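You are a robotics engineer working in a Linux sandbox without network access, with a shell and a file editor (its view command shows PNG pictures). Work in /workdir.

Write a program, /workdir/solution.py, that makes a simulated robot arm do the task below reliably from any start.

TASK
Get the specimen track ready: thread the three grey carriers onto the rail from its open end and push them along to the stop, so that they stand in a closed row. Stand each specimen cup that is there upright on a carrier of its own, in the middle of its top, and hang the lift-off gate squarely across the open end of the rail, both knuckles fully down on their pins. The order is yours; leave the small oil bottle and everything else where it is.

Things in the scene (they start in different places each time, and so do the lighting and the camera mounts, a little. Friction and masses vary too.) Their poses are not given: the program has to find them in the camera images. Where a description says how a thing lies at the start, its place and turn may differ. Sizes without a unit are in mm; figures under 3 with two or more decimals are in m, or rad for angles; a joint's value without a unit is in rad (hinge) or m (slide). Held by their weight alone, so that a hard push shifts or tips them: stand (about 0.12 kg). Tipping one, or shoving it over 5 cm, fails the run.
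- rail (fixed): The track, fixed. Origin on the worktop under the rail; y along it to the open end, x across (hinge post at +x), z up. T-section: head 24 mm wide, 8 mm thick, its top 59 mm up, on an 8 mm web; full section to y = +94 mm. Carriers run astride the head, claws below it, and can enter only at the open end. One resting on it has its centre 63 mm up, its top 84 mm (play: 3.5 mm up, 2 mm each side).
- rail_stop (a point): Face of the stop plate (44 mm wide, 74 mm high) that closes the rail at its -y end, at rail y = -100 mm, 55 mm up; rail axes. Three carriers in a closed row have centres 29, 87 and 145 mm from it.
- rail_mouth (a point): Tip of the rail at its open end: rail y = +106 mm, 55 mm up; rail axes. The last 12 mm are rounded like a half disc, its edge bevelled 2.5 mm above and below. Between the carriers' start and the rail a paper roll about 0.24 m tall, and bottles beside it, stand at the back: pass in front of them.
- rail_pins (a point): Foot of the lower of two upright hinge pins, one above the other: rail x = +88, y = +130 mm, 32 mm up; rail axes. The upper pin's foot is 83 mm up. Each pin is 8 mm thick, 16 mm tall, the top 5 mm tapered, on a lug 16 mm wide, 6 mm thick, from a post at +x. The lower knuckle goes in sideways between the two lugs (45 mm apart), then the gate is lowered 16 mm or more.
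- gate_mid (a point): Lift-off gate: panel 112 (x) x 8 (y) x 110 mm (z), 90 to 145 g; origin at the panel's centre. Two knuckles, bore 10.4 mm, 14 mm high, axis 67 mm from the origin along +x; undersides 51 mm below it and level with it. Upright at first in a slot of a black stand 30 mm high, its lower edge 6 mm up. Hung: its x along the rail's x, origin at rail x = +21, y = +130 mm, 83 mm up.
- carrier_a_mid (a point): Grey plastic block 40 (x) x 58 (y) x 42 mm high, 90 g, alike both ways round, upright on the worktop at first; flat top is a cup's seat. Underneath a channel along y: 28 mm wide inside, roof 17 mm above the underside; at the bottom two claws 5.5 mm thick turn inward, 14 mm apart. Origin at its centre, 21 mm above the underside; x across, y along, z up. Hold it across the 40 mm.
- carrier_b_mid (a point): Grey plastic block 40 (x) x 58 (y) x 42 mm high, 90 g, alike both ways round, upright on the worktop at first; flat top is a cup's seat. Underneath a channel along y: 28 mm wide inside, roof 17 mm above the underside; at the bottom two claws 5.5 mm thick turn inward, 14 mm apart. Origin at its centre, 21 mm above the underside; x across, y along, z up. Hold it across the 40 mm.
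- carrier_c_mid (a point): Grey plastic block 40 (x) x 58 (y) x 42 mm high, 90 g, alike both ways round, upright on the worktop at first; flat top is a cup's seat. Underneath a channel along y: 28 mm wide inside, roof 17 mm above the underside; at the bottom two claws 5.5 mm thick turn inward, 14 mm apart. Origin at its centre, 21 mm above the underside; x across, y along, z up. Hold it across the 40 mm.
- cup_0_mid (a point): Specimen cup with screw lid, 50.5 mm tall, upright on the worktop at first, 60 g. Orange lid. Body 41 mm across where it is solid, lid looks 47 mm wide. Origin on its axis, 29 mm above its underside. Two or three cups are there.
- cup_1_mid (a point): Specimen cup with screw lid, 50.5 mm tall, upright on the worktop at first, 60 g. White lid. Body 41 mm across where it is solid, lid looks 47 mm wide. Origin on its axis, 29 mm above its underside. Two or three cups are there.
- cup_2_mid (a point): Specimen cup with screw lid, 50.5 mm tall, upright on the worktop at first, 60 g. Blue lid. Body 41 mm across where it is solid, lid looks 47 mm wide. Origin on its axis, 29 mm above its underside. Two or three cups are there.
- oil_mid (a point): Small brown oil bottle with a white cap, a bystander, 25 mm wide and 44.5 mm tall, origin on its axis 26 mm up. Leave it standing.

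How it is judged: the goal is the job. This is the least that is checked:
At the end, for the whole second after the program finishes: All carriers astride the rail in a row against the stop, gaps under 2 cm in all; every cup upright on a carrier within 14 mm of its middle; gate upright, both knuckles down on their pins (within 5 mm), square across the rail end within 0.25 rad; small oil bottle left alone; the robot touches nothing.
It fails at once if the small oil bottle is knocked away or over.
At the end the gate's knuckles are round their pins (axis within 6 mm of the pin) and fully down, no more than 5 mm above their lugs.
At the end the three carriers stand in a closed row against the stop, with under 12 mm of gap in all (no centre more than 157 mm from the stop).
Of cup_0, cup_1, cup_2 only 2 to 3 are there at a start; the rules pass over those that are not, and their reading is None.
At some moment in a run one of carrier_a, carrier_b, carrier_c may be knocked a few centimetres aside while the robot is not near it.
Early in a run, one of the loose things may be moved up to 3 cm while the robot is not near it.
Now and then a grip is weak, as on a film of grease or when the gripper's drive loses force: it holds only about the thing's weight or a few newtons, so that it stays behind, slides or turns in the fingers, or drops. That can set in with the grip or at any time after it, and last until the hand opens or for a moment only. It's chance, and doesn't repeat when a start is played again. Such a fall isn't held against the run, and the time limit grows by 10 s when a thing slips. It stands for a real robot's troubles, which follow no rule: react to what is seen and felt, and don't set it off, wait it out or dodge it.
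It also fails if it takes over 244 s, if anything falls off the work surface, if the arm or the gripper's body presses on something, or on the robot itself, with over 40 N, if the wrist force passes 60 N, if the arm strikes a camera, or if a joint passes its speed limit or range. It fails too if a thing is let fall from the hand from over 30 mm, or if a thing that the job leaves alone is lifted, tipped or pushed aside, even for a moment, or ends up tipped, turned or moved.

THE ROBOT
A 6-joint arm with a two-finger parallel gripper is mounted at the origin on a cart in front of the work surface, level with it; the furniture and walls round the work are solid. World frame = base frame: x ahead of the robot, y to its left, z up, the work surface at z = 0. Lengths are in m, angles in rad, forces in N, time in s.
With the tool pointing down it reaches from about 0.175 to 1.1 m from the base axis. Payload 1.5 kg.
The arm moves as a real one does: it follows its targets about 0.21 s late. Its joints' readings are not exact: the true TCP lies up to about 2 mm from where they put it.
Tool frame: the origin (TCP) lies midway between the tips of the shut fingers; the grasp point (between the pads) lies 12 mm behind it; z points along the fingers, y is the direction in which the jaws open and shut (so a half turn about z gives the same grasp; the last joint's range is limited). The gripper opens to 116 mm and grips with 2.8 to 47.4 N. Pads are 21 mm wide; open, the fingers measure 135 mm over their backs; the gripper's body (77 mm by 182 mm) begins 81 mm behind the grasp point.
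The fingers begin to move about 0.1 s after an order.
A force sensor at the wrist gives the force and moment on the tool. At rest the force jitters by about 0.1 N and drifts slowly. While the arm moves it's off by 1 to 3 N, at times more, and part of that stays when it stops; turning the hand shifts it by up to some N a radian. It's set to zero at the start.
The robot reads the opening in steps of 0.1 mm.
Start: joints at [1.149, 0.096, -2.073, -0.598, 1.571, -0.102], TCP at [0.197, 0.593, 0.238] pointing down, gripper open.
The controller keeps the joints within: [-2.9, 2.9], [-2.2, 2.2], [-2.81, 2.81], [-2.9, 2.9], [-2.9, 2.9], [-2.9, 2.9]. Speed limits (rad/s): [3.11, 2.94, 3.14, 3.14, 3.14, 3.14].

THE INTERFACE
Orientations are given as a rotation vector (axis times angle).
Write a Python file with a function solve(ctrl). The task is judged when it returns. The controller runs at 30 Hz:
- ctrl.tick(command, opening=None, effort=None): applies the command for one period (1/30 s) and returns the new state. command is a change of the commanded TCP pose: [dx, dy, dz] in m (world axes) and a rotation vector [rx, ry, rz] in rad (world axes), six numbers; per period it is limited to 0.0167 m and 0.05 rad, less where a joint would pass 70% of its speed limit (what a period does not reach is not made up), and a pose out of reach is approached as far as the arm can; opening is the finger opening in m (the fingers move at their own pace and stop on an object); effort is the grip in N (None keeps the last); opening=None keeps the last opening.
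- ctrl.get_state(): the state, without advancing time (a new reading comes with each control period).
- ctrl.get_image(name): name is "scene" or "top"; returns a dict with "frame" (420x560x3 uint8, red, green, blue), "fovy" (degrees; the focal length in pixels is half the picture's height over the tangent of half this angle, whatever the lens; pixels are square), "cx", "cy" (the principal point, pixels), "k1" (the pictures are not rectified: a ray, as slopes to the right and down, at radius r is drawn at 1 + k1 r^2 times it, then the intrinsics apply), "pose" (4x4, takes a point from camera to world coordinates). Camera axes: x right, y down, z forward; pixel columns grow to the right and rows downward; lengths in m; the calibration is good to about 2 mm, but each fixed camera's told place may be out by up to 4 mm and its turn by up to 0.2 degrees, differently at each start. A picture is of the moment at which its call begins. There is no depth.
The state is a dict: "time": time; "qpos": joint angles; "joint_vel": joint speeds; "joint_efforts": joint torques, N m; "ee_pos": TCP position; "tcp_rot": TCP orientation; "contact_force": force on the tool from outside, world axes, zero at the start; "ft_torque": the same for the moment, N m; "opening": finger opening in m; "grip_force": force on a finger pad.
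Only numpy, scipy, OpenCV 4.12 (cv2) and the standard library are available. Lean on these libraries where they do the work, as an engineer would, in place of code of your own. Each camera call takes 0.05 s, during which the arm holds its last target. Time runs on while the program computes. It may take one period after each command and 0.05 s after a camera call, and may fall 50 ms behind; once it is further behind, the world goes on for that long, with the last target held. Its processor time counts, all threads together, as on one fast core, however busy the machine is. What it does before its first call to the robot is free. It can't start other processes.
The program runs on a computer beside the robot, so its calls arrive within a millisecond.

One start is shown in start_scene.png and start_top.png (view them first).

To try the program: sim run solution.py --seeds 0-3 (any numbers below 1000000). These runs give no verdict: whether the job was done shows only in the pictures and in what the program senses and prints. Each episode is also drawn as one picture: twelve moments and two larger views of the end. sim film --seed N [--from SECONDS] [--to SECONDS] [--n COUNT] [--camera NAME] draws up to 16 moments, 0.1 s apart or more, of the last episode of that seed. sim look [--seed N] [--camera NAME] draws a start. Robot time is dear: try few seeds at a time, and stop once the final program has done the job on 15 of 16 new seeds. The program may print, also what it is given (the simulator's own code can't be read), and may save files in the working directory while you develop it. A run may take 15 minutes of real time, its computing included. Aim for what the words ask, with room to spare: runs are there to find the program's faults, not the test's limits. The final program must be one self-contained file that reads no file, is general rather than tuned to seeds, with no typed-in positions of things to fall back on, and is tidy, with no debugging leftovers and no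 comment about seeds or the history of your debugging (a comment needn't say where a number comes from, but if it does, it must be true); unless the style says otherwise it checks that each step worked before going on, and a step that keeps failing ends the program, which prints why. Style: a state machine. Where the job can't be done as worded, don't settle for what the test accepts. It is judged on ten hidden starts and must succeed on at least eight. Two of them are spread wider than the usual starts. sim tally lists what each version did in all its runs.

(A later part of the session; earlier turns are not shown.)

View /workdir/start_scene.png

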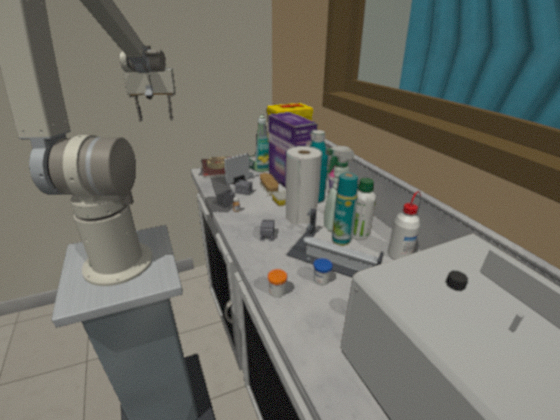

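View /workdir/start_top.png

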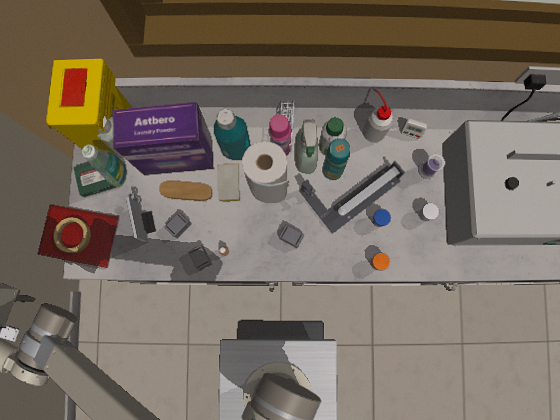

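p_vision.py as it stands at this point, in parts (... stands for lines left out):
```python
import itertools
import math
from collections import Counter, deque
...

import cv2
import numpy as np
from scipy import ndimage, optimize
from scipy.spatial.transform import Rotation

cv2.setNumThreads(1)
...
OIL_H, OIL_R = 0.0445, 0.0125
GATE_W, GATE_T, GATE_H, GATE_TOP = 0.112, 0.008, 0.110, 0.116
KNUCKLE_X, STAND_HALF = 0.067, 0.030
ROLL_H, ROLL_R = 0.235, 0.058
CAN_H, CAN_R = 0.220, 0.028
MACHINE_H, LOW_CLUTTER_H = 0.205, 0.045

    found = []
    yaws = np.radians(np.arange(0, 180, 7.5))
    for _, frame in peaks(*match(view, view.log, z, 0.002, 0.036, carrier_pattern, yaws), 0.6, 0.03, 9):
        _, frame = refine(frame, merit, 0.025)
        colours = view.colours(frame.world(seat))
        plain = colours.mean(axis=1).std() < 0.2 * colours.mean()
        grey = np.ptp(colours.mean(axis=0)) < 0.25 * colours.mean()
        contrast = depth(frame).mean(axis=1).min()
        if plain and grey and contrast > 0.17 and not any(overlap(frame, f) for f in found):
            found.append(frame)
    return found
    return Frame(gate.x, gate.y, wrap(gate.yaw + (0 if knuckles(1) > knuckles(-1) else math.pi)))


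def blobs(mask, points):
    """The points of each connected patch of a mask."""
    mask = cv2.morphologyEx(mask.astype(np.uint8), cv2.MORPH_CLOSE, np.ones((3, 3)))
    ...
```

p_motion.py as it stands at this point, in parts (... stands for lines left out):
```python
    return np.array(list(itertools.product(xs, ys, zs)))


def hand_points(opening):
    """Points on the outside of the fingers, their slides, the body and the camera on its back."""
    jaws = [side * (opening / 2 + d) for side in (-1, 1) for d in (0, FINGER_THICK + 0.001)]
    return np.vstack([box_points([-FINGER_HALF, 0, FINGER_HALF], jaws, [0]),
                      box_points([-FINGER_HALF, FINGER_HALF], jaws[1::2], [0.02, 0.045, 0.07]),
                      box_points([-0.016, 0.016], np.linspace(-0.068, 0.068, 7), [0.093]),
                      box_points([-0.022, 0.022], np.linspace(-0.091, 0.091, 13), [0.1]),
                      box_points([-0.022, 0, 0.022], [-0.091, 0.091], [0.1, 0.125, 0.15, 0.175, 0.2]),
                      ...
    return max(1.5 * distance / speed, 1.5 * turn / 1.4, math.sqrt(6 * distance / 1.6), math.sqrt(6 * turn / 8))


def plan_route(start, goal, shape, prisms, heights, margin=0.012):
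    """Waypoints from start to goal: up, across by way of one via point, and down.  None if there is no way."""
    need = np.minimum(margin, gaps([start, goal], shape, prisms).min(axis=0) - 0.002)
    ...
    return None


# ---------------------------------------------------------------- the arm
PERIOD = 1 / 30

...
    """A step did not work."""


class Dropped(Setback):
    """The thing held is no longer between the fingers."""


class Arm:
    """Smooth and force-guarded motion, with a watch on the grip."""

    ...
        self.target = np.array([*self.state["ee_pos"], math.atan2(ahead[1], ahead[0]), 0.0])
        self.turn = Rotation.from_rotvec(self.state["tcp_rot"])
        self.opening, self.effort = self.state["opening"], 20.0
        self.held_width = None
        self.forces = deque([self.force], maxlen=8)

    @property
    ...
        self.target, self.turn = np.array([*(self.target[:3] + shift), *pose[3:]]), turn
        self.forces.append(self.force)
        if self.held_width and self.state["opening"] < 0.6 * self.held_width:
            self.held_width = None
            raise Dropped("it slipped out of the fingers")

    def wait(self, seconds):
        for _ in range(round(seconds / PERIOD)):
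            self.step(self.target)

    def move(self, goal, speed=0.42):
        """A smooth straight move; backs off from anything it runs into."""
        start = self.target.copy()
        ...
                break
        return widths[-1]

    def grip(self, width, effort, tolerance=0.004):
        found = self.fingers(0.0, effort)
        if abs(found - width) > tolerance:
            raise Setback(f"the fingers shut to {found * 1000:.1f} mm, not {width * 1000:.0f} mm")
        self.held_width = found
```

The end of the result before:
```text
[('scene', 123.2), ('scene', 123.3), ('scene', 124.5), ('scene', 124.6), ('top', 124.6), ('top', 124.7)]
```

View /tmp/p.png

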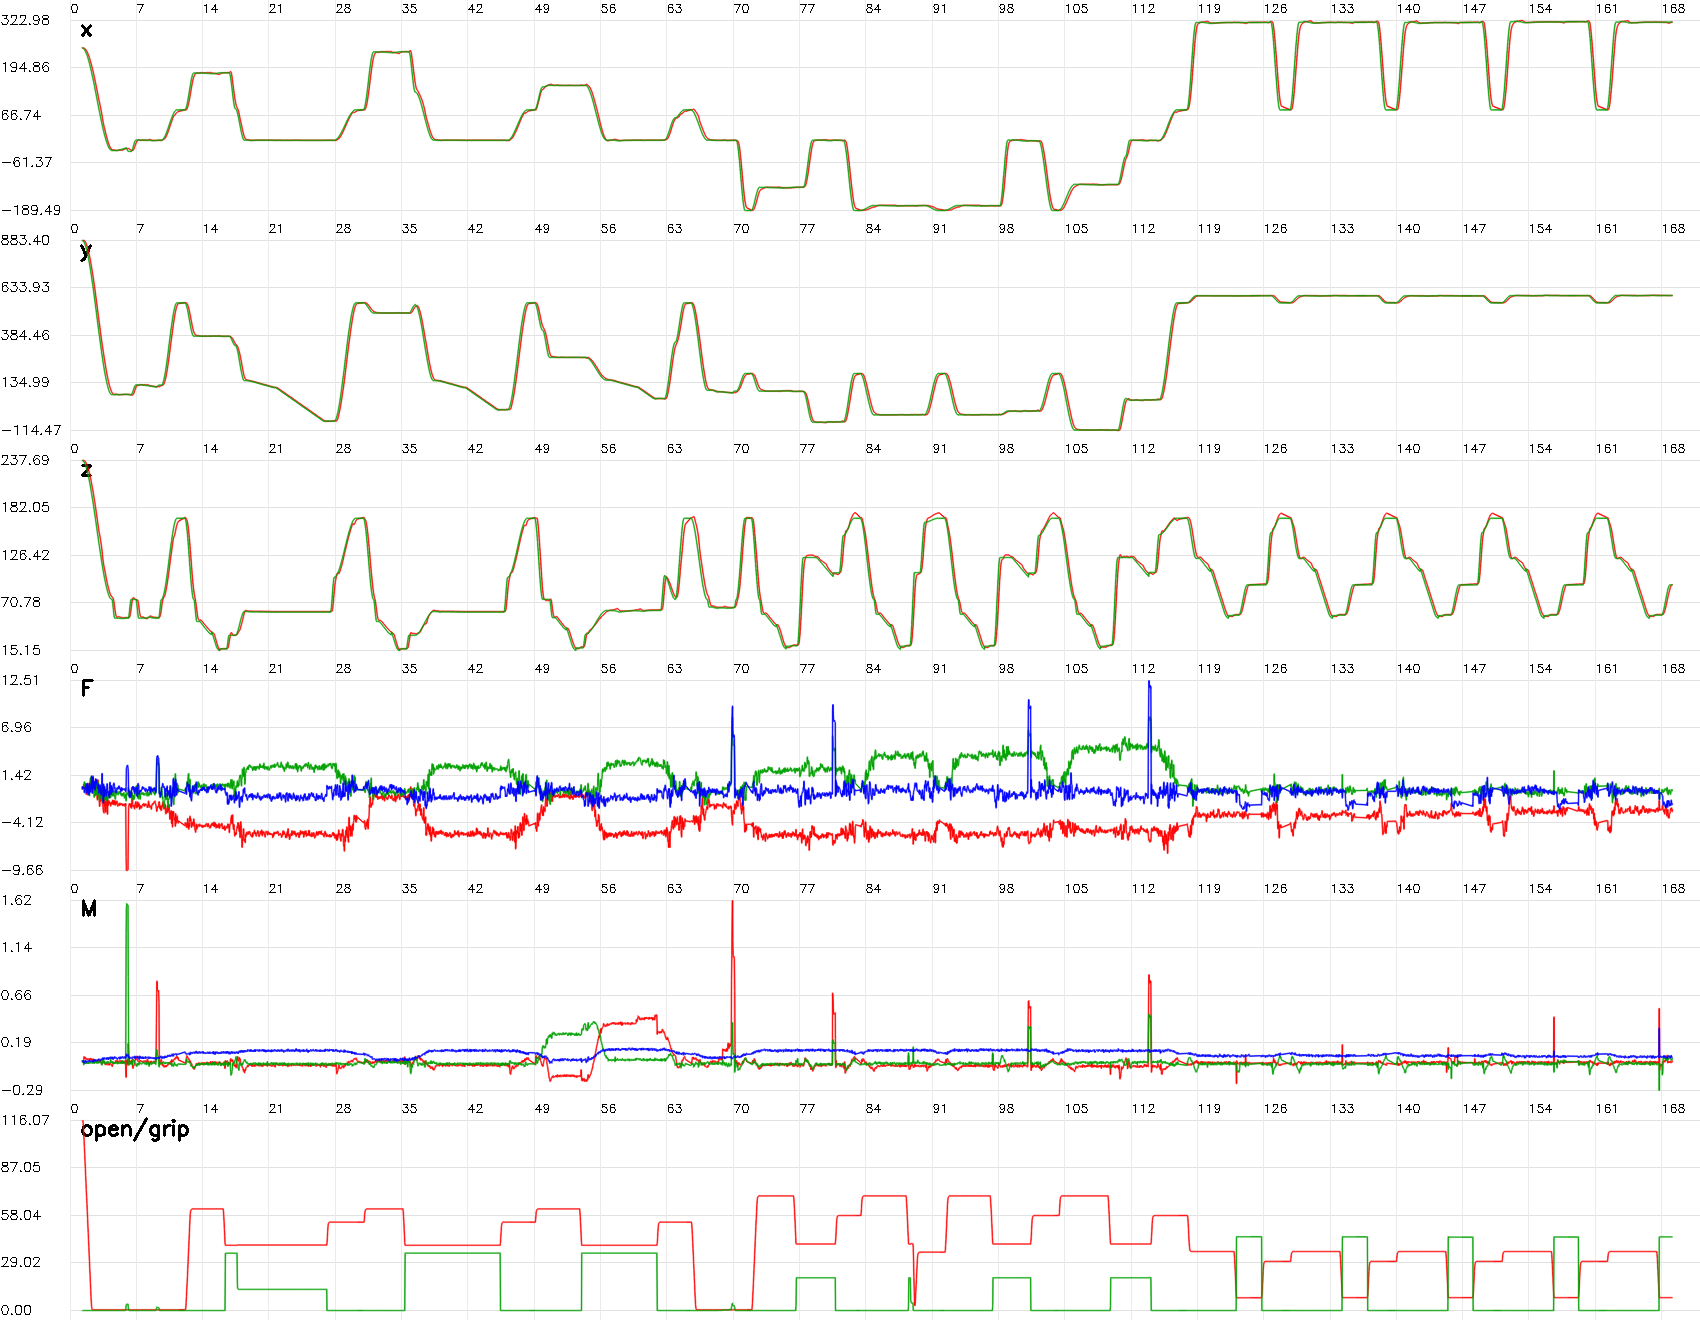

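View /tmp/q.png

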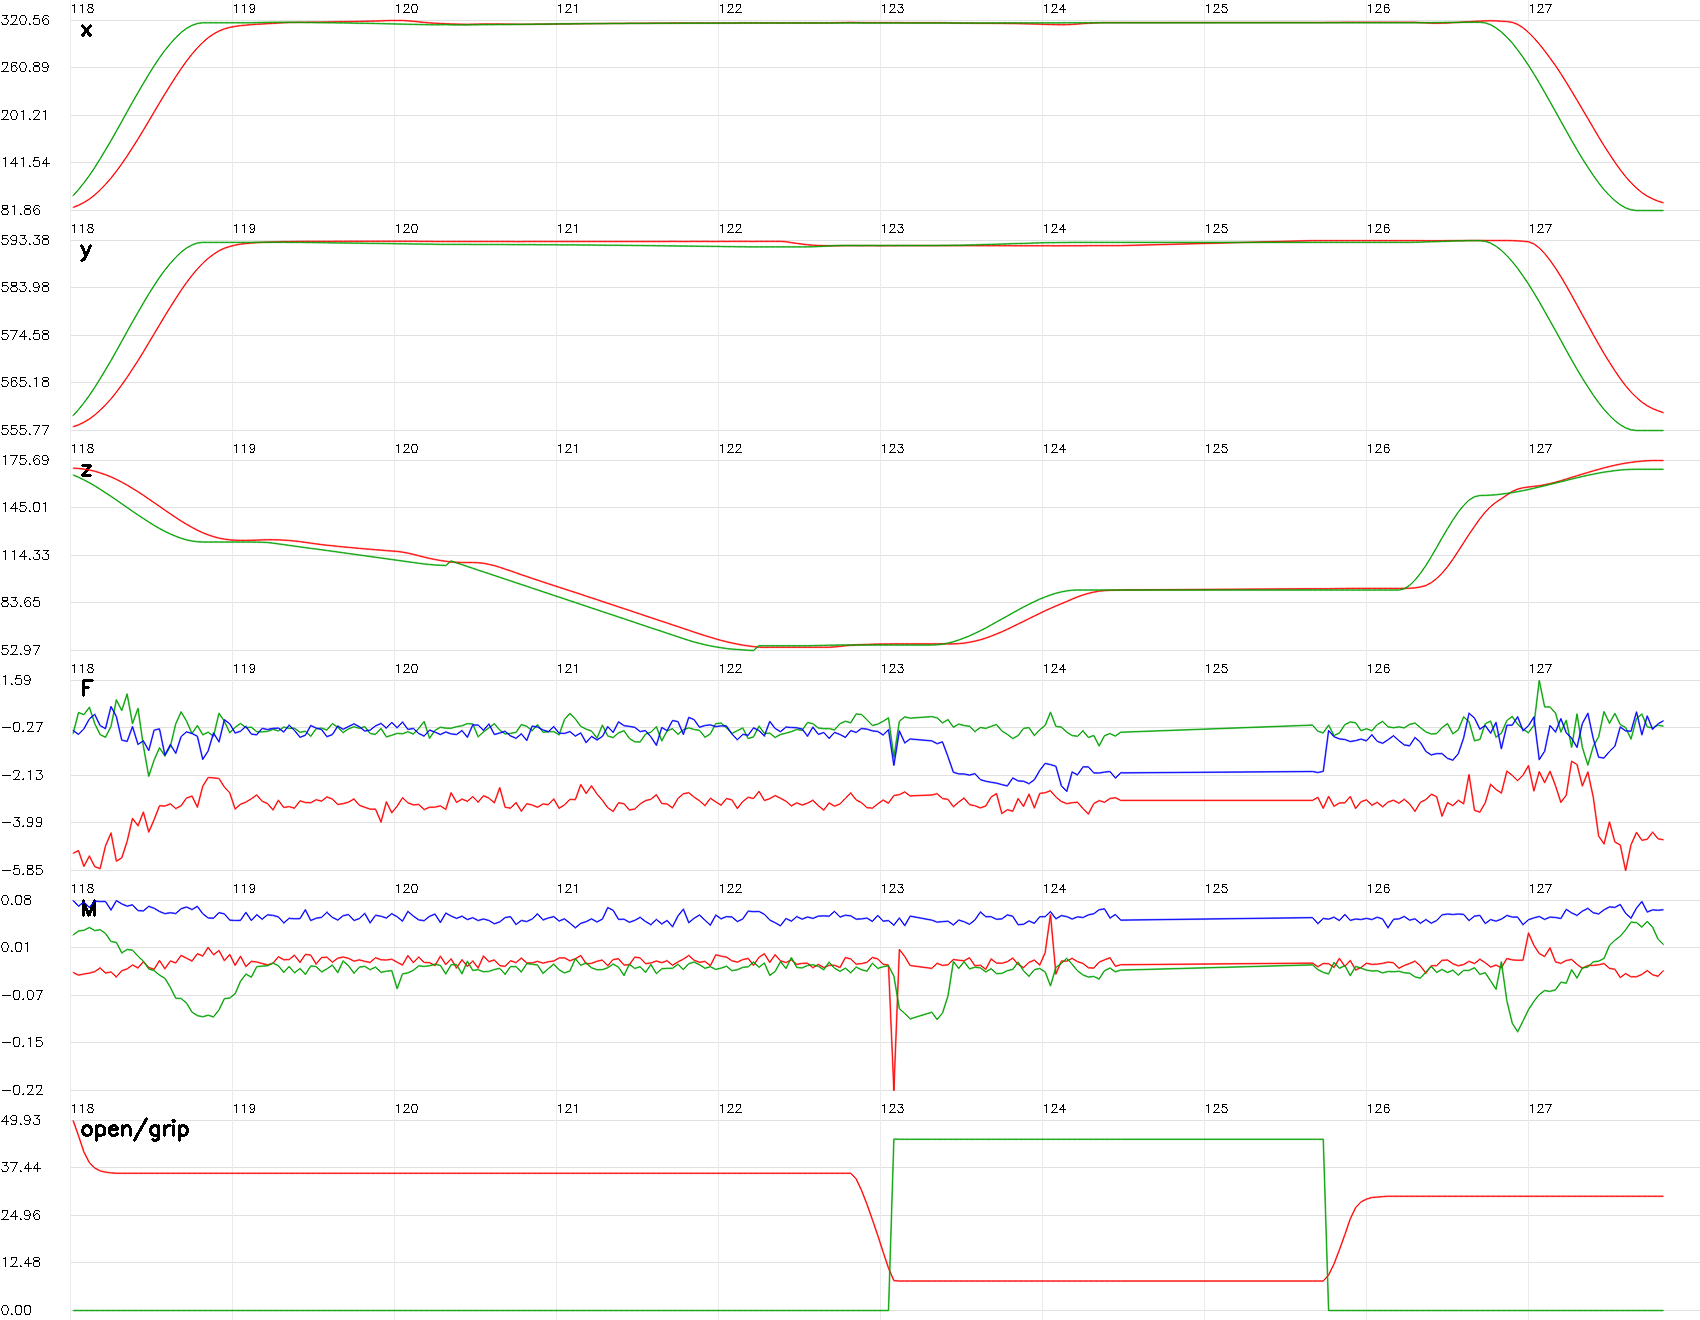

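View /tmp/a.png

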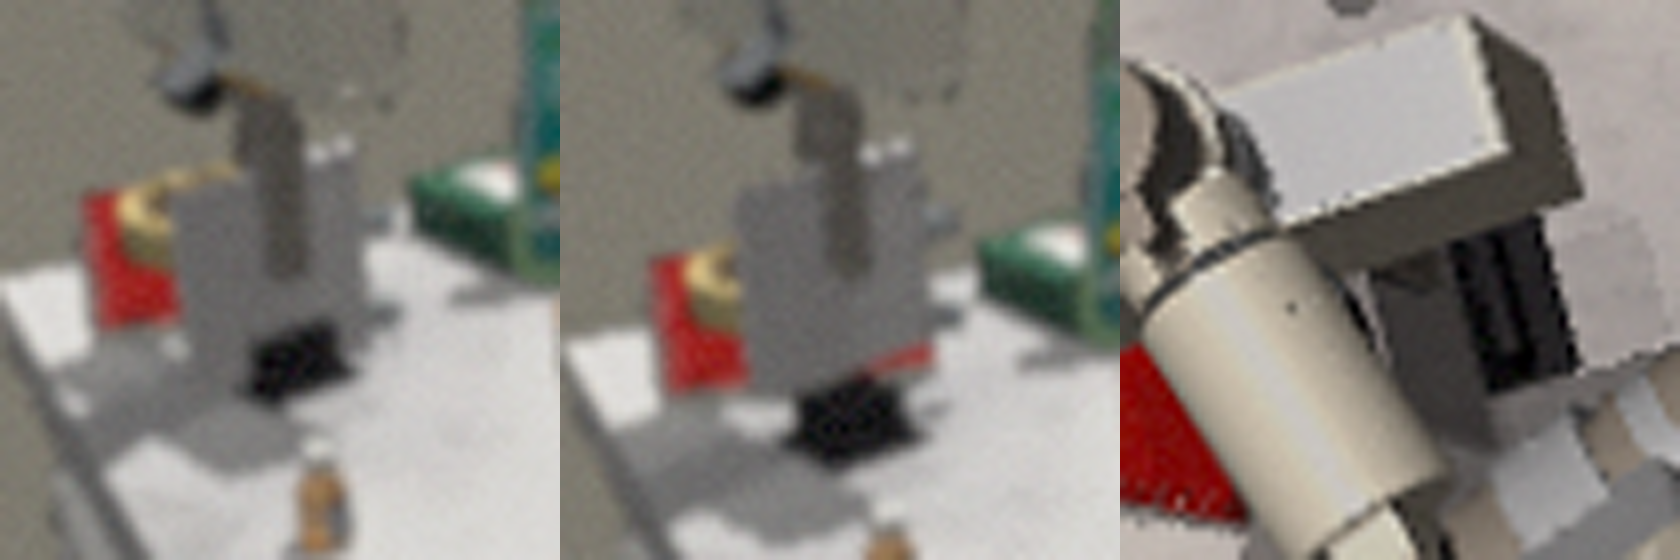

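```bash
cd /workdir; python3 - <<'E'
def rep(a,b):
    global s
    assert s.count(a)==1,(s.count(a),a)
    s=s.replace(a,b)
def between(a,b,new):
    global s
    i=s.index(a);j=s.index(b,i);s=s[:i]+new+s[j:]
s=open('p_vision.py').read()
rep("from scipy import ndimage, optimize\n","from scipy import ndimage, optimize, sparse, spatial\n")
rep("yaws), 0.6, 0.03, 9)","yaws), 0.7, 0.03, 7)")
rep("contrast > 0.17","contrast > 0.2")
rep("def blobs(",'''def gate_swing(view, rail):
    """By how much the hung gate is swung from square, by its bright top edge; None if it is not seen."""
    pin = rail.world([GATE_X + KNUCKLE_X, GATE_Y, 0])
    along = -KNUCKLE_X + np.linspace(-0.045, 0.045, 30)
    swings, contrasts = np.linspace(-0.6, 0.6, 49), []
    for swing in swings:
        lines = grid(along, np.arange(-0.009, 0.0091, 0.0015), GATE_Z + GATE_H / 2)
        profile = view.sample(view.log, Frame(*pin[:2], rail.yaw + swing).world(lines)).reshape(30, -1)
        middle = profile[:, 4:-4]
        contrasts.append(np.median(abs(middle - profile[:, :-8]) + abs(middle - profile[:, 8:]), axis=0).max())
    return swings[np.argmax(contrasts)] if max(contrasts) > 0.25 else None


def slot_uncovered(before, after, gate):
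    """Whether the black back of the stand, hidden by the gate before the lift, shows after it."""
    rows = np.array([grid(np.linspace(-0.02, 0.02, 9), [0.0], z) for z in np.arange(0.022, 0.046, 0.002)])
    old, new = (view.sample(view.grey, gate.world(rows)) for view in (before, after))
    print("slot", np.median(new / (old + 1), axis=1).min())
    return np.median(new / (old + 1), axis=1).min() < 0.55


def find_front(view):
    """The x of the worktop's front edge."""
    flat, points = view.plan(view.log, 0.0, 0.002)
    rise = np.median(flat[3:60] - flat[:57], axis=1)
    return points[rise.argmax() + 2, 0, 0]


def blobs(''')
rep("ROLL_H, ROLL_R =","GATE_X, GATE_Y, GATE_Z = 0.021, 0.130, 0.083    # the hung gate's centre, in the rail's frame\nROLL_H, ROLL_R =")
open('p_vision.py','w').write(s)

s=open('p_motion.py').read()
between("def plan_route","# ---------------------------------------------------------------- the arm",'''def detour(a, b, height, least_x, fits, free):
    """Waypoints round the obstacles at one height: the shortest way on a lattice, then straightened."""
    xs = np.arange(least_x, max(a[0], b[0], 0.5) + 0.03, 0.018)
    ys = np.arange(min(a[1], b[1]) - 0.09, max(a[1], b[1]) + 0.09, 0.018)
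    turns = np.linspace(a[3:], b[3:], int(np.linalg.norm(b[3:] - a[3:]) / 0.3) + 2)
    cells = np.argwhere(np.ones((len(xs), len(ys), len(turns))))
    nodes = np.column_stack([xs[cells[:, 0]], ys[cells[:, 1]], np.full(len(cells), height), turns[cells[:, 2]]])
    keep = fits(nodes)
    cells, nodes = cells[keep], nodes[keep]

    def distance(p, q):
        return np.linalg.norm((p - q) * [1, 1, 1, 0.08, 0.08], axis=-1) + 1e-4

    def entries(end):
        return [i for i in np.argsort(distance(nodes, end))[:12] if free(end, nodes[i])]

    sources, sinks = entries(a), entries(b)
    if not (sources and sinks):
        return None
    i, j = spatial.KDTree(cells).query_pairs(1.5, output_type="ndarray").T
    graph = sparse.csr_matrix((distance(nodes[i], nodes[j]), (i, j)), shape=(len(nodes), len(nodes)))
    cost, before, _ = sparse.csgraph.dijkstra(graph, False, sinks, return_predecessors=True, min_only=True)
    node = min(sources, key=lambda k: cost[k])
    if np.isinf(cost[node]):
        return None
    chain = [a]
    while node >= 0:
        chain.append(nodes[node])
        node = before[node]
    chain.append(b)
    route, k = [], 0
    while k < len(chain) - 1:
        k = next((m for m in range(len(chain) - 1, k + 1, -1) if free(chain[k], chain[m])), k + 1)
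        route.append(chain[k])
    return route


def plan_route(start, goal, shape, prisms, height, margin, least_x=None):
    """Waypoints up to a height, across and down, or None.  With least_x the way across may wind, beyond that x."""
    need = np.minimum(margin, gaps([start, goal], shape, prisms).min(axis=0) - 0.002)

    def fits(poses):
        return reachable(poses) & (gaps(poses, shape, prisms) >= need).all(axis=1)

    def free(p, q):
        return fits(between(p, q)[1:]).all()

    a, b = (raised(p, max(height - p[2], 0)) for p in (start, goal))
    if not (free(start, a) and free(goal, b)):
        return None
    across = [b] if free(a, b) else least_x and detour(a, b, height, least_x, fits, free)
    return across and [a, *across, goal]


''')
rep('''class Dropped(Setback):
    """The thing held is no longer between the fingers."""


''','')
rep("        self.held_width = None\n        self.forces","        self.held_width, self.wants_firm = None, False\n        self.forces")
rep('''            raise Dropped("it slipped out of the fingers")
''','''            raise Setback("it slipped out of the fingers")
        if self.held_width and self.wants_firm and self.state["grip_force"] < 0.6 * self.effort:
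            self.wants_firm = False
            raise Setback(f"the grip weakened to {self.state['grip_force']:.1f} N")
''')
rep("        self.held_width = found\n","        self.held_width, self.wants_firm = found, True\n")
rep("import itertools","import itertools") if 0 else None
rep("def grip(self, width, effort, tolerance=0.004):","def grip(self, width, effort):")
rep("abs(found - width) > tolerance","abs(found - width) > 0.003")
rep('''    def move(self''','''    def lift_force(self):
        """The mean upward force on the tool, once the arm is at rest."""
        self.wait(0.3 + self.forces.maxlen * PERIOD)
        return np.mean(self.forces, axis=0)[2]

    def move(self''')
open('p_motion.py','w').write(s)
s=open('p_vision.py').read()
rep("from scipy import ndimage, optimize, sparse, spatial\n","from scipy import ndimage, optimize, sparse, spatial\nfrom scipy.sparse.csgraph import dijkstra\n")
open('p_vision.py','w').write(s)
s=open('p_motion.py').read();rep("sparse.csgraph.dijkstra","dijkstra");open('p_motion.py','w').write(s)
E
cat > p_job.py <<'E'


# ---------------------------------------------------------------- the job
SLOTS = np.array([-0.071, -0.013, 0.045])       # rail y of the carriers in a closed row
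SEAT_Z = CARRIER_LIFT + CARRIER_H
THREAD_Z = CARRIER_LIFT + 0.00175               # a carrier's underside, midway in its play
THREAD_FROM, THREAD_TO = 0.147, 0.088           # rail y of its centre: before the tip, and safely astride
CUP_GRIP_Z, CUP_WIDTH, CUP_OPENING = 0.033, 0.041, 0.058
GATE_GRIP_X = 0.004                             # the knuckles put the gate's balance point a little off centre
GATE_CARRY_Z = 0.099                            # height of its centre: clear of the stand
GATE_ENTRY_Z = GATE_Z + 0.022                   # the lower knuckle passes between the pin and the upper lug
GATE_LUG_GAP = 0.003                            # from the hung panel's edge to the end of the upper lug
CARRIER_GRIP, CUP_GRIP, GATE_GRIP = 35.0, 20.0, 35.0
EMPTY_HEIGHTS = (0.075, 0.11, 0.16, 0.22, 0.28)
TRIES = 5


@dataclass
class Grasp:
    """How a carrier is held: pads at height z and this far behind its centre, with the hand leaning back."""
    z: float
    behind: float
    lean: float

    def pose(self, frame, y, underside, turn):
        """The pose with the carrier's centre at y of a frame, heading a turn from the frame's x."""
        local = [-self.behind * math.cos(turn), y - self.behind * math.sin(turn), underside + self.z]
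        return grasp_pose(frame, local, turn, self.lean)


@dataclass
class Load:
    """The thing in the hand: its underside in hand coordinates, and the opening that frees it."""
    kind: str
    points: np.ndarray
    opening: float

    @classmethod
    def taken(cls, kind, pose, frame, xs, ys, z, opening):
        return cls(kind, (frame.world(box_points(xs, ys, [z])) - pose[:3]) @ hand_axes(pose), opening)

    def hang(self, pose):
        """How far it hangs below the TCP."""
        return -(self.points @ hand_axes(pose).T)[:, 2].min()


def gate_pose(frame, x, y, z):
    """The pose that holds the gate's centre at a point of a frame."""
    return grasp_pose(frame, [x + GATE_GRIP_X, y, z])


class Job:
    """The state machine.  Each state does one step, checks it and returns the next state.

    survey -> gauge_rail -> choose, and from there, each time after a new look:
        pick_carrier -> thread;  close_row;  pick_cup -> place_cup;
        pick_gate -> hang_gate -> press_gate;  square_gate;  finish.
    A setback leads to recover, and on to set_down, regrip_gate or a new look.
    """

    def __init__(self, ctrl):
        self.ctrl, self.arm = ctrl, Arm(ctrl)
        self.shift = np.zeros(3)                # correction of the top camera's place, found by touch
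        self.rail = self.gate = self.oil = self.front = None
        self.clutter, self.loose, self.threaded, self.cups, self.seated = [], [], [], {}, {}
        self.cup_colours = set()
        self.grasp = self.load = self.swing = None
        self.gauged = self.row_closed = self.gate_hung = self.gate_down = False
        self.setbacks = Counter()

    def run(self):
        state = self.survey
        while state:
            try:
                state = state()
            except Setback as setback:
                name = state.__name__
                self.setbacks[name] += 1
                self.say(f"{name}: {setback}")
                if self.setbacks[name] >= TRIES:
                    self.say(f"giving up: {name} has failed {TRIES} times")
                    return
                state = self.survey if state == self.survey else self.recover

    def say(self, text):
        print(f"{self.arm.state['time']:6.1f} s  {text}")

    # ------------------------------------------------------------ what is where
    def view(self, camera="top"):
        return View([self.ctrl.get_image(camera) for _ in range(2)], self.shift * (camera == "top"))

    def rail_xy(self, frame):
        return self.rail.local([frame.x, frame.y, 0])[:2]

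    def rail_frame(self, x, y):
        return Frame(*self.rail.world([x, y, 0])[:2], self.rail.yaw)

    def on_rail(self, frame, half_width):
        x, y = self.rail_xy(frame)
        return abs(x) < half_width and RAIL_STOP < y < RAIL_TIP + 0.005

    def slot_error(self, frame):
        """The offset of a thing from the middle of the nearest place in the row."""
        x, y = self.rail_xy(frame)
        return np.array([x, y - SLOTS[abs(SLOTS - y).argmin()]])

    def see(self):
        """Update all that can move from a new picture."""
        view = self.view()
        self.threaded, self.loose = [], []
        for carrier in find_carriers(view):
            lifted = view.rescale(carrier, CARRIER_H, SEAT_Z)
            if self.on_rail(lifted, 0.008) and abs(wrap(lifted.yaw - self.rail.yaw, math.pi)) < 0.25:
                self.threaded.append(lifted)
            elif not self.row_closed:
                self.loose.append(carrier)
        del self.loose[max(3 - len(self.threaded), 0):]
        self.seated = {colour: cup for colour, cup in find_cups(view, self.rail, SEAT_Z + CUP_H).items()
                       if self.on_rail(cup, 0.02)} if self.cup_colours - set(self.cups) else {}
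        self.cups = {colour: cup for colour, cup in find_cups(view, self.rail).items() if colour not in self.seated}
        self.cup_colours |= set(self.cups)
        self.oil = find_oil(view) or self.oil
        if self.gate_hung:
            self.swing = gate_swing(view, self.rail)
        else:
            self.gate = find_gate(view) or self.gate

    def prisms(self, without=None, carrying=False):
        """Everything in the way.  The oil bottle counts as tall for a load, so that none passes close over it."""
        def rail_part(x, y, half_x, half_y, top):
            return Prism(self.rail_frame(x, y), half_x, half_y, 0, top)

        found = self.clutter + [
            rail_part(0, 0.003, RAIL_HALF, 0.103, RAIL_TOP), rail_part(0, RAIL_STOP - 0.004, 0.022, 0.004, 0.074),
            rail_part(0, 0.022, 0.03, 0.125, 0.006), rail_part(0.06, GATE_Y, 0.06, 0.016, 0.006),
            rail_part(0.102, GATE_Y, 0.022, 0.009, 0.1), Prism(self.gate, STAND_HALF, STAND_HALF, 0, 0.03)]
        found += [Prism(f, CARRIER_W / 2, CARRIER_L / 2, 0, CARRIER_H) for f in self.loose if f is not without]
        found += [Prism(f, CARRIER_W / 2, CARRIER_L / 2, 0, SEAT_Z) for f in self.threaded]
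        found += [Prism(f, 0, 0, CUP_R, CUP_H) for f in self.cups.values() if f is not without]
        found += [Prism(f, 0, 0, CUP_R, SEAT_Z + CUP_H) for f in self.seated.values() if f is not without]
        if self.row_closed:
            found.append(rail_part(0, SLOTS[1], CARRIER_W / 2, 1.5 * CARRIER_L, SEAT_Z))
        if self.oil:
            found.append(Prism(self.oil, 0, 0, OIL_R + (0.01 if carrying else 0.002), 0.11 if carrying else OIL_H))
        if self.gate_hung:
            found.append(rail_part(GATE_X, GATE_Y, GATE_W / 2, 0.008, GATE_Z + GATE_H / 2))
        elif not (self.load and self.load.kind == "gate"):
            found.append(Prism(self.gate, GATE_W / 2, 0.006, 0.002, GATE_TOP))
        return found

    # ------------------------------------------------------------ motions shared by the states
    def travel(self, goal, shape, prisms, ways, speed):
        for margin, (height, least_x) in itertools.product((0.012, 0.005), ways):
            route = plan_route(self.arm.target, goal, shape, prisms, height, margin, least_x)
            if route:
                for pose in route:
                    if np.linalg.norm(pose - self.arm.target) > 1e-4:
                        self.arm.move(pose, speed)
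                        self.arm.wait(0.07)
                return
        raise Setback("found no free way")

    def reach(self, goal, opening):
        """Bring the empty hand to a pose."""
        shape = np.vstack([hand_points(opening), finger_points(self.arm.opening)])
        ways = [(height, None) for height in EMPTY_HEIGHTS] + [(height, 0.25) for height in EMPTY_HEIGHTS[2:]]
        self.arm.opening = opening
        self.travel(goal, shape, self.prisms(), ways, 0.42)

    def carry(self, goal, lifts):
        """Bring the hand and its load to a pose, over the worktop and as low as the way allows."""
        shape = np.vstack([hand_points(self.arm.held_width), self.load.points])
        ways = [(self.load.hang(self.arm.target) + lift, self.front + 0.055) for lift in lifts]
        self.travel(goal, shape, self.prisms(carrying=True), ways, 0.28)

    def look(self, side):
        """Draw the arm back to one side, clear of the worktop, and take stock."""
        self.reach(np.array([self.front - 0.055, 0.23 * side, 0.17, 0.0, 0.0]), self.arm.opening)
        self.arm.wait(0.15)
        self.see()

    def lower_round(self, pose, top, opening):
        """Lower the open fingers round a thing, slowly as their tips pass its top."""
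        tips = pose[2] - FINGER_HALF * abs(math.sin(pose[4]))
        above = raised(pose, top + 0.007 - tips)
        self.reach(above, opening)
        self.arm.settle(above, 0.002)
        for goal, speed in ((raised(above, -0.012), 0.014), (pose, 0.035)):
            if self.arm.creep(goal, speed, 4.0) is not None:
                raise Setback("the fingers came down on something")
        self.arm.settle(pose, 0.001, 0.4)

    def release(self, opening, rise):
        self.load = None
        self.arm.fingers(opening)
        self.arm.move(raised(self.arm.pose, rise))
        self.arm.wait(0.1)

    def free_spot(self):
        """The nearest pose at which the load stands on the bare worktop, with room to open the fingers."""
        here = self.arm.pose
        here[2] = self.load.hang(here)
        steps = np.arange(-0.15, 0.151, 0.015)
        poses = here + np.pad(grid(steps, steps, 0), ((0, 0), (0, 2)))
        shape = np.vstack([hand_points(self.load.opening), self.load.points])
        room = gaps(poses, shape, self.prisms(carrying=True))
        overhang = gaps(poses, self.load.points - [0, 0, 0.03], self.prisms())
        room = np.minimum(np.minimum(room, overhang).min(axis=1), poses[:, 0] - self.front - 0.02)
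        merit = np.minimum(room, 0.005) + reachable(poses) - 0.01 * np.linalg.norm(poses - here, axis=1)
        return poses[merit.argmax()]

    def stand_load(self, pose):
        """Lower the load until it stands where it would at that pose."""
        self.arm.wants_firm = False
        if math.dist(pose[:2], self.arm.target[:2]) > 0.008:
            self.carry(raised(pose, max(self.arm.target[2] - pose[2], 0.016)), (0.016, 0.058, 0.125))
        self.arm.wait(0.2)
        self.arm.creep(raised(pose, -0.003), 0.02, 3.0)

    # ------------------------------------------------------------ states
    def survey(self):
        view = self.view()
        self.rail, self.gate = find_rail(view), find_gate(view)
        if not (self.rail and self.gate):
            self.arm.move(self.arm.target + [-0.02, -0.05, 0.02, 0, 0])
            raise Setback("the rail or the gate is not to be seen")
        self.clutter, self.front = find_clutter(view, self.rail), find_front(view)
        self.see()
        return self.gauge_rail

    def gauge_rail(self):
        """Touch the rail's side and tip with the shut fingers, to correct the camera."""
        z, gap, beside = 0.053, 0.012, RAIL_HALF + FINGER_HALF
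        places = itertools.product((-1, 1), (0.075, 0.04, 0.0, -0.04, -0.07))
        side, y = max(places, key=lambda p: min(0.011, clearance(
            pose_at(self.rail, [p[0] * (beside + gap), p[1], z]), hand_points(0.0), self.prisms())))
        for axis, sign, local in ((0, side, [side * beside, y, z]), (1, 1, [0, RAIL_TIP + FINGER_THICK, z])):
            outward = sign * gap * np.eye(3)[axis]
            start = pose_at(self.rail, local + outward)
            self.reach(start, 0.0)
            self.arm.settle(start, 0.002)
            touch = self.arm.creep(pose_at(self.rail, local - outward), 0.007, 1.5)
            if touch is None or math.dist(touch, start[:3]) < 0.0015:
                raise Setback("the rail is not where the camera shows it")
            error = self.rail.axes[:, axis] * (self.rail.local(touch) - local)[axis]
            self.say(f"rail {'xy'[axis]} corrected by {error @ self.rail.axes[:, axis] * 1000:.1f} mm")
            self.shift += error
            for frame in (self.rail, self.gate, *(prism.frame for prism in self.clutter)):
                frame.x, frame.y = frame.xy + error[:2]
            self.arm.move(pose_at(self.rail, local + 0.7 * outward))
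        self.gauged = True
        return self.choose

    def choose(self):
        """Look at the scene and decide what is to be done next."""
        side = -1 if self.row_closed and (self.cups or self.gate_hung) else 1
        for side in (side, -side):
            self.look(side)
            missing = sorted(self.cup_colours - set(self.cups) - set(self.seated))
            if not self.gauged:
                return self.gauge_rail
            if self.loose:
                return self.pick_carrier
            if not self.row_closed:
                if len(self.threaded) >= 3:
                    return self.close_row
                trouble = f"{len(self.threaded)} carriers are on the rail and no other is seen standing upright"
            elif any(abs(self.slot_error(carrier)[1]) > 0.006 for carrier in self.threaded):
                return self.close_row
            elif self.cups or self.askew():
                return self.pick_cup
            elif missing:
                trouble = f"no upright cup is seen with the lid {' or '.join(missing)}"
            elif not self.gate_hung:
                return self.pick_gate
            elif self.swing is None:
                trouble = "the gate is not seen on its pins"
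            elif abs(self.swing) > 0.12 or not self.gate_down:
                return self.square_gate
            else:
                return self.finish
        raise Setback(trouble)

    def threading_reach(self, grasp):
        """The least rail y to which a carrier so held can be threaded before the hand meets something."""
        ys = np.arange(THREAD_FROM, SLOTS[min(len(self.threaded), 2)] + 0.005, -0.004)
        poses = np.array([grasp.pose(self.rail, y, THREAD_Z, -math.pi / 2) for y in ys])
        room = gaps(poses, hand_points(0.054), self.clutter).min(axis=1)
        blocked = np.flatnonzero((room < np.where(ys > THREAD_TO - 0.004, 0.002, 0.007)) | ~reachable(poses))
        return ys[max(blocked[0] - 1, 0)] if len(blocked) else ys[-1]

    def carrier_grasps(self):
        """Every way to grip a loose carrier, as (merit, carrier, grasp, pose, width, opening, fit for threading)."""
        grasps = [Grasp(*g) for g in itertools.product((0.029, 0.037), (0.0, 0.008), (0.0, 0.15, 0.3, 0.45))]
        depths = [self.threading_reach(grasp) for grasp in grasps]
        mouth = self.rail.world([0, THREAD_FROM, 0])[:2]
        for carrier in self.loose:
            prisms = self.prisms(carrier)
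            for (grasp, depth), spare, quarter in itertools.product(zip(grasps, depths), (0.022, 0.013), range(4)):
                width = CARRIER_W if quarter % 2 else CARRIER_L
                if width == CARRIER_L and grasp.behind:
                    continue
                pose = grasp.pose(carrier, 0, 0, quarter * math.pi / 2)
                pose[3] = wrap(pose[3])
                room = clearance([pose, raised(pose, 0.04)], hand_points(width + spare), prisms)
                merit = (min(room, 0.009) - 0.004 * grasp.lean - 0.1 * grasp.behind - 0.15 * grasp.z + 0.2 * spare
                         - 0.0003 * abs(pose[3] + 0.5) - 0.02 * math.dist(carrier.xy, mouth))
                ready = bool(depth <= THREAD_TO and width == CARRIER_W and room > 0.003)
                if room > 0:
                    yield merit + ready, carrier, grasp, pose, width, width + spare, ready

    def pick_carrier(self):
        options = list(self.carrier_grasps())
        if not options:
            raise Setback("there is no room for the hand at any carrier")
        _, carrier, self.grasp, pose, width, opening, ready = max(options, key=lambda option: option[0])
        self.say(f"picking up a carrier {self.grasp} {opening} {ready}")
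        self.lower_round(pose, CARRIER_H, opening)
        self.arm.grip(width, CARRIER_GRIP)
        self.loose.remove(carrier)
        self.load = Load.taken("carrier", pose, carrier, np.linspace(-0.02, 0.02, 4), np.linspace(-0.029, 0.029, 5),
                               0, opening)
        return self.thread if ready else self.move_to_open

    def move_to_open(self):
        """Stand a carrier that cannot be threaded as it is held where the hand has room all round it."""
        here = self.arm.pose
        here[2] = self.load.hang(here)
        spots = grid(self.front + np.arange(0.08, 0.17, 0.02), self.rail.y + np.arange(0.15, 0.55, 0.02), here[2])
        ahead = 0.0 if self.arm.held_width < 0.05 else -math.pi / 2
        poses = np.array([[*spot, ahead, here[4]] for spot in spots])
        shape = np.vstack([hand_points(0.08), self.load.points])
        room = gaps(poses, shape, self.prisms(carrying=True)).min(axis=1)
        pose = poses[(np.minimum(room, 0.04) + reachable(poses) - 0.02 * abs(poses[:, 1] - here[1])).argmax()]
        self.setbacks["move_to_open"] += 1
        if self.setbacks["move_to_open"] >= TRIES:
            raise Setback("no grip on the carrier leaves the hand room at the rail")
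        self.stand_load(pose)
        self.release(self.load.opening, 0.05)
        return self.choose

    def thread(self):
        """Feed the carrier over the rail's tip, yielding sideways, and let go of it on the rail."""
        start = self.grasp.pose(self.rail, THREAD_FROM, THREAD_Z, -math.pi / 2)
        along = np.array([*self.rail.axes[:, 1], 0, 0])

        def carrier_y():
            return THREAD_FROM + (self.arm.pose - start) @ along

        depth = self.threading_reach(self.grasp)
        self.carry(start, (0.016, 0.058, 0.125))
        self.arm.settle(start, 0.0008)
        self.arm.wants_firm = False
        for y, speed in ((0.112, 0.014), (depth, 0.04)):
            if self.arm.creep(self.arm.pose + (y - carrier_y()) * along, speed, 12.0, give=0.0005) is not None:
                break
        reached = carrier_y()
        if reached > THREAD_TO + 0.006:
            self.arm.creep(self.arm.pose + (THREAD_FROM - reached) * along, 0.02, 15.0, give=0.0005)
            raise Setback(f"the carrier stuck at rail y = {reached * 1000:.0f} mm")
        self.say(f"carrier threaded to rail y = {reached * 1000:.0f} mm")
        self.threaded.append(self.rail_frame(0, reached))
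        self.release(0.054, 0.04)
        return self.choose

    def close_row(self):
        """Push the last carrier with the shut fingers until the row stands against the stop."""
        def behind(y):
            return pose_at(self.rail, [0, y + CARRIER_L / 2 + FINGER_THICK, RAIL_TOP + 0.007])

        last = max(SLOTS[2], *(self.rail_xy(thing)[1] for thing in [*self.threaded, *self.seated.values()]))
        self.reach(behind(last + 0.009), 0.0)
        self.arm.settle(behind(last + 0.009), 0.002)
        touch = self.arm.creep(behind(SLOTS[2] + 0.006), 0.02, 8.0)
        if touch is None:
            touch = self.arm.creep(behind(SLOTS[2] - 0.008), 0.005, 6.0)
        self.arm.move(self.arm.pose + [*(0.008 * self.rail.axes[:, 1]), 0, 0])
        spare = math.inf if touch is None else (touch - behind(SLOTS[2])[:3]) @ self.rail.axes[:, 1]
        self.row_closed = abs(spare) < 0.003
        if not self.row_closed:
            raise Setback("the row did not close against the stop")
        self.say(f"row closed, its end {spare * 1000:+.1f} mm from its place")
        return self.choose

    def askew(self):
        """The cups that stand on a carrier, but not in its middle."""
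        return {colour: cup for colour, cup in self.seated.items() if np.linalg.norm(self.slot_error(cup)) > 0.008}

    def pick_cup(self):
        cups = self.askew() or self.cups
        base = SEAT_Z if self.askew() else 0.0

        def options():
            for (colour, cup), opening in itertools.product(cups.items(), (0.07, CUP_OPENING)):
                for heading in np.radians(np.arange(-165, 76, 15)):
                    pose = grasp_pose(Frame(cup.x, cup.y), [0, 0, base + CUP_GRIP_Z], heading)
                    room = clearance(pose, hand_points(opening), self.prisms(cup))
                    if room > 0:
                        yield min(room, 0.016) + 0.3 * opening - 0.001 * abs(heading + 0.8), colour, pose, opening

        _, colour, pose, opening = max(options(), key=lambda option: option[0], default=[None] * 4)
        if colour is None:
            raise Setback("there is no room for the hand at any cup")
        self.say(f"picking up the {colour} cup")
        self.lower_round(pose, base + CUP_H, opening)
        self.arm.grip(CUP_WIDTH, CUP_GRIP)
        rim = np.linspace(-0.018, 0.018, 4)
        self.load = Load.taken(colour, pose, (self.seated if base else self.cups).pop(colour), rim, rim, base, opening)
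        self.arm.wants_firm = not base
        self.arm.move(raised(pose, 0.016))
        self.arm.wait(0.15)
        return self.place_cup

    def place_cup(self):
        """Lower the cup onto the free carrier nearest the stop until it stands."""
        slot = next(y for y in SLOTS if all(abs(self.rail_xy(cup)[1] - y) > 0.035 for cup in self.seated.values()))
        poses = np.array([grasp_pose(self.rail, [0, slot, SEAT_Z + CUP_GRIP_Z], turn)
                          for turn in np.radians(np.arange(-180, 1, 7.5))])
        room = gaps(poses, hand_points(CUP_OPENING), self.prisms()).min(axis=1)
        merit = np.minimum(room, 0.012) + reachable(poses) - 0.001 * abs(poses[:, 3] - self.arm.target[3])
        pose = poses[merit.argmax()]
        above = raised(pose, 0.018)
        self.arm.wants_firm = False
        self.carry(above, (SEAT_Z + 0.018, SEAT_Z + CUP_H + 0.018))
        self.arm.settle(above, 0.0015)
        touch = self.arm.creep(raised(pose, -0.004), 0.013, 2.5)
        self.say(f"touch {None if touch is None else touch - pose[:3]} room {room[merit.argmax()]}")
        self.seated[self.load.kind] = Frame(*pose[:2])
        self.arm.wait(0.15)
        self.release(CUP_OPENING, 0.045)
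        return self.choose

    def pick_gate(self):
        """Lift the gate out of its stand, and make sure that it is out before going anywhere."""
        gate = find_gate(self.view())
        if not gate:
            raise Setback("the gate is not to be seen in its stand")
        self.gate = gate
        pose, out = (gate_pose(gate, 0, 0, z) for z in (GATE_TOP - GATE_H / 2, GATE_CARRY_Z))
        self.say("picking up the gate")
        self.lower_round(pose, GATE_TOP, 0.036)
        empty = np.mean(self.arm.forces, axis=0)[2]
        self.arm.grip(GATE_T, GATE_GRIP)
        self.load = Load.taken("gate", pose, gate, np.linspace(-GATE_W / 2, KNUCKLE_X + 0.01, 12), [-0.005, 0.005],
                               GATE_TOP - GATE_H, 0.03)
        before = self.view("scene")
        self.arm.move(raised(out, 0.005), 0.06)
        self.arm.move(out)
        weight = empty - self.arm.lift_force()
        self.say(f"weight {weight}")
        if weight < 0.4:
            raise Setback("the gate stayed behind in its stand")
        if not slot_uncovered(before, self.view("scene"), gate):
            if self.setbacks["pick_gate"] < 2:
                raise Setback("the gate does not look clear of its stand")
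            self.arm.move(raised(out, 0.05), 0.1)
        return self.hang_gate

    def hang_gate(self):
        """Feel for the hinge post with the panel's edge, then lower the knuckles over the pins."""
        def gate_x(position):
            return self.rail.local(position)[0] - GATE_GRIP_X

        start = gate_pose(self.rail, -0.008, GATE_Y, GATE_ENTRY_Z)
        self.carry(start, (GATE_CARRY_Z - GATE_H / 2, 0.06, 0.125))
        self.arm.settle(start, 0.001)
        touch = self.arm.creep(gate_pose(self.rail, GATE_X + 0.025, GATE_Y, GATE_ENTRY_Z), 0.008, 1.5)
        if touch is None:
            raise Setback("the gate did not meet the hinge post")
        x = gate_x(touch) - GATE_LUG_GAP
        self.say(f"post {self.rail.local(touch)} x {x}")
        over, down = (gate_pose(self.rail, x, GATE_Y, z) for z in (GATE_ENTRY_Z, GATE_Z))
        self.arm.move(over)
        self.arm.settle(over, 0.0005)
        self.arm.wants_firm = False
        touch = self.arm.creep(raised(down, -0.005), 0.006, 8.0, give=0.0005)
        self.say(f"down {None if touch is None else self.rail.local(touch) - self.rail.local(down[:3])}")
        home = raised(self.arm.pose, 0.003)
        for d in ([1, 0, 0], [-1, 0, 0], [0, 1, 0], [0, -1, 0]):
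            self.arm.move(home)
            self.arm.settle(home, 0.0005)
            t = self.arm.creep(home + [*(self.rail.axes @ d * 0.005), 0, 0], 0.002, 1.2)
            self.say(f"{d} {None if t is None else self.rail.local(t) - self.rail.local(down[:3])}")
        self.arm.move(home)
        self.arm.settle(home, 0.0005)
        self.arm.creep(raised(home, -0.006), 0.004, 5.0)
        self.gate_hung = True
        self.release(0.03, 0.08)
        return self.press_gate

    def press_gate(self):
        """Press on the gate's top edge near the hinge: its height tells whether the knuckles are down."""
        top = pose_at(self.rail, [0.058, GATE_Y, GATE_Z + GATE_H / 2])
        self.reach(raised(top, 0.016), 0.0)
        self.arm.settle(raised(top, 0.016), 0.002)
        self.arm.creep(raised(top, 0.005), 0.012, 6.0)
        touch = self.arm.creep(raised(top, -0.006), 0.005, 5.0)
        self.arm.move(raised(self.arm.pose, 0.02))
        self.gate_down = touch is not None and touch[2] < top[2] + 0.003
        if not self.gate_down:
            raise Setback("the gate's top is not at the height of a hung gate")
        self.say(f"gate hung, its top {(touch[2] - top[2]) * 1000:+.1f} mm from its height")
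        return self.choose

    def square_gate(self):
        """Shut the fingers lightly on the hung gate, which swings it square."""
        self.setbacks["square_gate"] += 1
        if self.setbacks["square_gate"] >= TRIES:
            raise Setback("the gate does not stay square and down")
        pose = gate_pose(self.rail, 0.015, GATE_Y, GATE_Z + 0.04)
        self.lower_round(pose, GATE_Z + GATE_H / 2, min(0.04 + 0.12 * abs(self.swing), 0.09))
        self.arm.fingers(GATE_T + 0.001, 5.0)
        self.release(0.03, 0.045)
        return self.press_gate

    def recover(self):
        """After a setback: deal with what is held, or else lift the hand clear and look again."""
        self.arm.wants_firm = False
        if self.arm.held_width:
            return self.regrip_gate if self.load.kind == "gate" else self.set_down
        self.release(max(self.arm.opening, self.arm.state["opening"] + 0.012), max(0.13 - self.arm.pose[2], 0.05))
        return self.choose

    def set_down(self):
        """Stand the held carrier or cup on the worktop, to grip it afresh."""
        self.stand_load(self.free_spot())
        self.release(self.load.opening, 0.05)
        return self.choose

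    def regrip_gate(self):
        """Put the gate back in its stand if still above it; or stand it on its edge and take a new grip."""
        slot = gate_pose(self.gate, 0, 0, GATE_TOP - GATE_H / 2)
        if math.dist(self.arm.position[:2], slot[:2]) < 0.004:
            self.arm.wait(0.2)
            self.arm.creep(np.array([*self.arm.position[:2], *slot[2:]]), 0.02, 3.0)
            self.release(self.load.opening, 0.13 - self.arm.pose[2])
            return self.choose
        x, y, _ = self.rail.local(self.arm.position)
        if x > -0.005 and abs(y - GATE_Y) < 0.012:
            self.arm.creep(raised(self.arm.pose, gate_pose(self.rail, 0, 0, GATE_ENTRY_Z)[2] - self.arm.pose[2] + 0.001),
                           0.012, 10.0, give=0.0005)
            self.arm.creep(gate_pose(self.rail, -0.012, GATE_Y, GATE_ENTRY_Z), 0.025, 8.0)
        pose = self.free_spot()
        self.stand_load(pose)
        self.arm.fingers(GATE_T + 0.004)
        pose[:2] = self.arm.position[:2]
        self.arm.move(pose, 0.05)
        self.arm.settle(pose, 0.0007)
        self.arm.grip(GATE_T, GATE_GRIP)
        self.arm.move(raised(pose, 0.016))
        return self.hang_gate

    def finish(self):
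        worst = max(np.linalg.norm(self.slot_error(cup)) for cup in self.seated.values())
        self.say(f"done: {len(self.seated)} cups within {worst * 1000:.1f} mm of the middle, "
                 f"gate {self.swing:+.2f} rad from square")
        return None


def solve(ctrl):
    Job(ctrl).run()
E
python3 - <<'E'
s=open('/workdir/p_motion.py').read()
i=s.index('def hand_points');j=s.index('                      box_points([-0.016')
s=s[:i]+'''def finger_points(opening):
    jaws = [side * (opening / 2 + d) for side in (-1, 1) for d in (0, FINGER_THICK + 0.001)]
    return np.vstack([box_points([-FINGER_HALF, 0, FINGER_HALF], jaws, [0]),
                      box_points([-FINGER_HALF, FINGER_HALF], jaws[1::2], [0.02, 0.045, 0.07])])


def hand_points(opening):
    """Points on the outside of the fingers, their slides, the body and the camera on its back."""
    return np.vstack([finger_points(opening),
'''+s[j:]
open('/workdir/p_motion.py','w').write(s)
E
sh mk.sh; python3 -c "
from solution import *
import pickle
print([round(find_front(View(pickle.load(open('d/g%d.pk'%k,'rb'))['top'])),3) for k in range(23)])"; time sim run dev.py --seeds 4
```

```text
[np.float64(0.31), np.float64(0.316), np.float64(0.316), np.float64(0.312), np.float64(0.308), np.float64(0.31), np.float64(0.314), np.float64(0.316), np.float64(0.31), np.float64(0.316), np.float64(0.314), np.float64(0.306), np.float64(0.312), np.float64(0.316), np.float64(0.31), np.float64(0.31), np.float64(0.31), np.float64(0.31), np.float64(0.312), np.float64(0.314), np.float64(0.312), np.float64(0.316), np.float64(0.312)]
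seed 4: ran (61.93 s, 4.86 s of it while the program computed)
  peaks (forces smoothed over 0.04 s; joint_speed as a share of its limit): {'wrist_N': 23.06, 'joint_speed': 0.42}
  printed:
       7.4 s  rail x corrected by 3.2 mm
      11.7 s  rail y corrected by -3.2 mm
      14.1 s  picking up a carrier Grasp(z=0.029, behind=0.0, lean=0.0) 0.08 False
      26.2 s  picking up a carrier Grasp(z=0.029, behind=0.0, lean=0.0) 0.062 False
      36.9 s  picking up a carrier Grasp(z=0.029, behind=0.0, lean=0.0) 0.062 False
      45.9 s  picking up a carrier Grasp(z=0.029, behind=0.0, lean=0.0) 0.062 False
      54.9 s  picking up a carrier Grasp(z=0.029, behind=0.0, lean=0.0) 0.062 False
      60.5 s  move_to_open: no grip on the carrier leaves the hand room at the rail
      60.5 s  giving up: move_to_open has failed 5 times
    log 1
seed 4 drawn, picture: /workdir/pics/film_27_4.png
1 run

real	0m40.747s
user	0m0.024s
sys	0m0.007s
```

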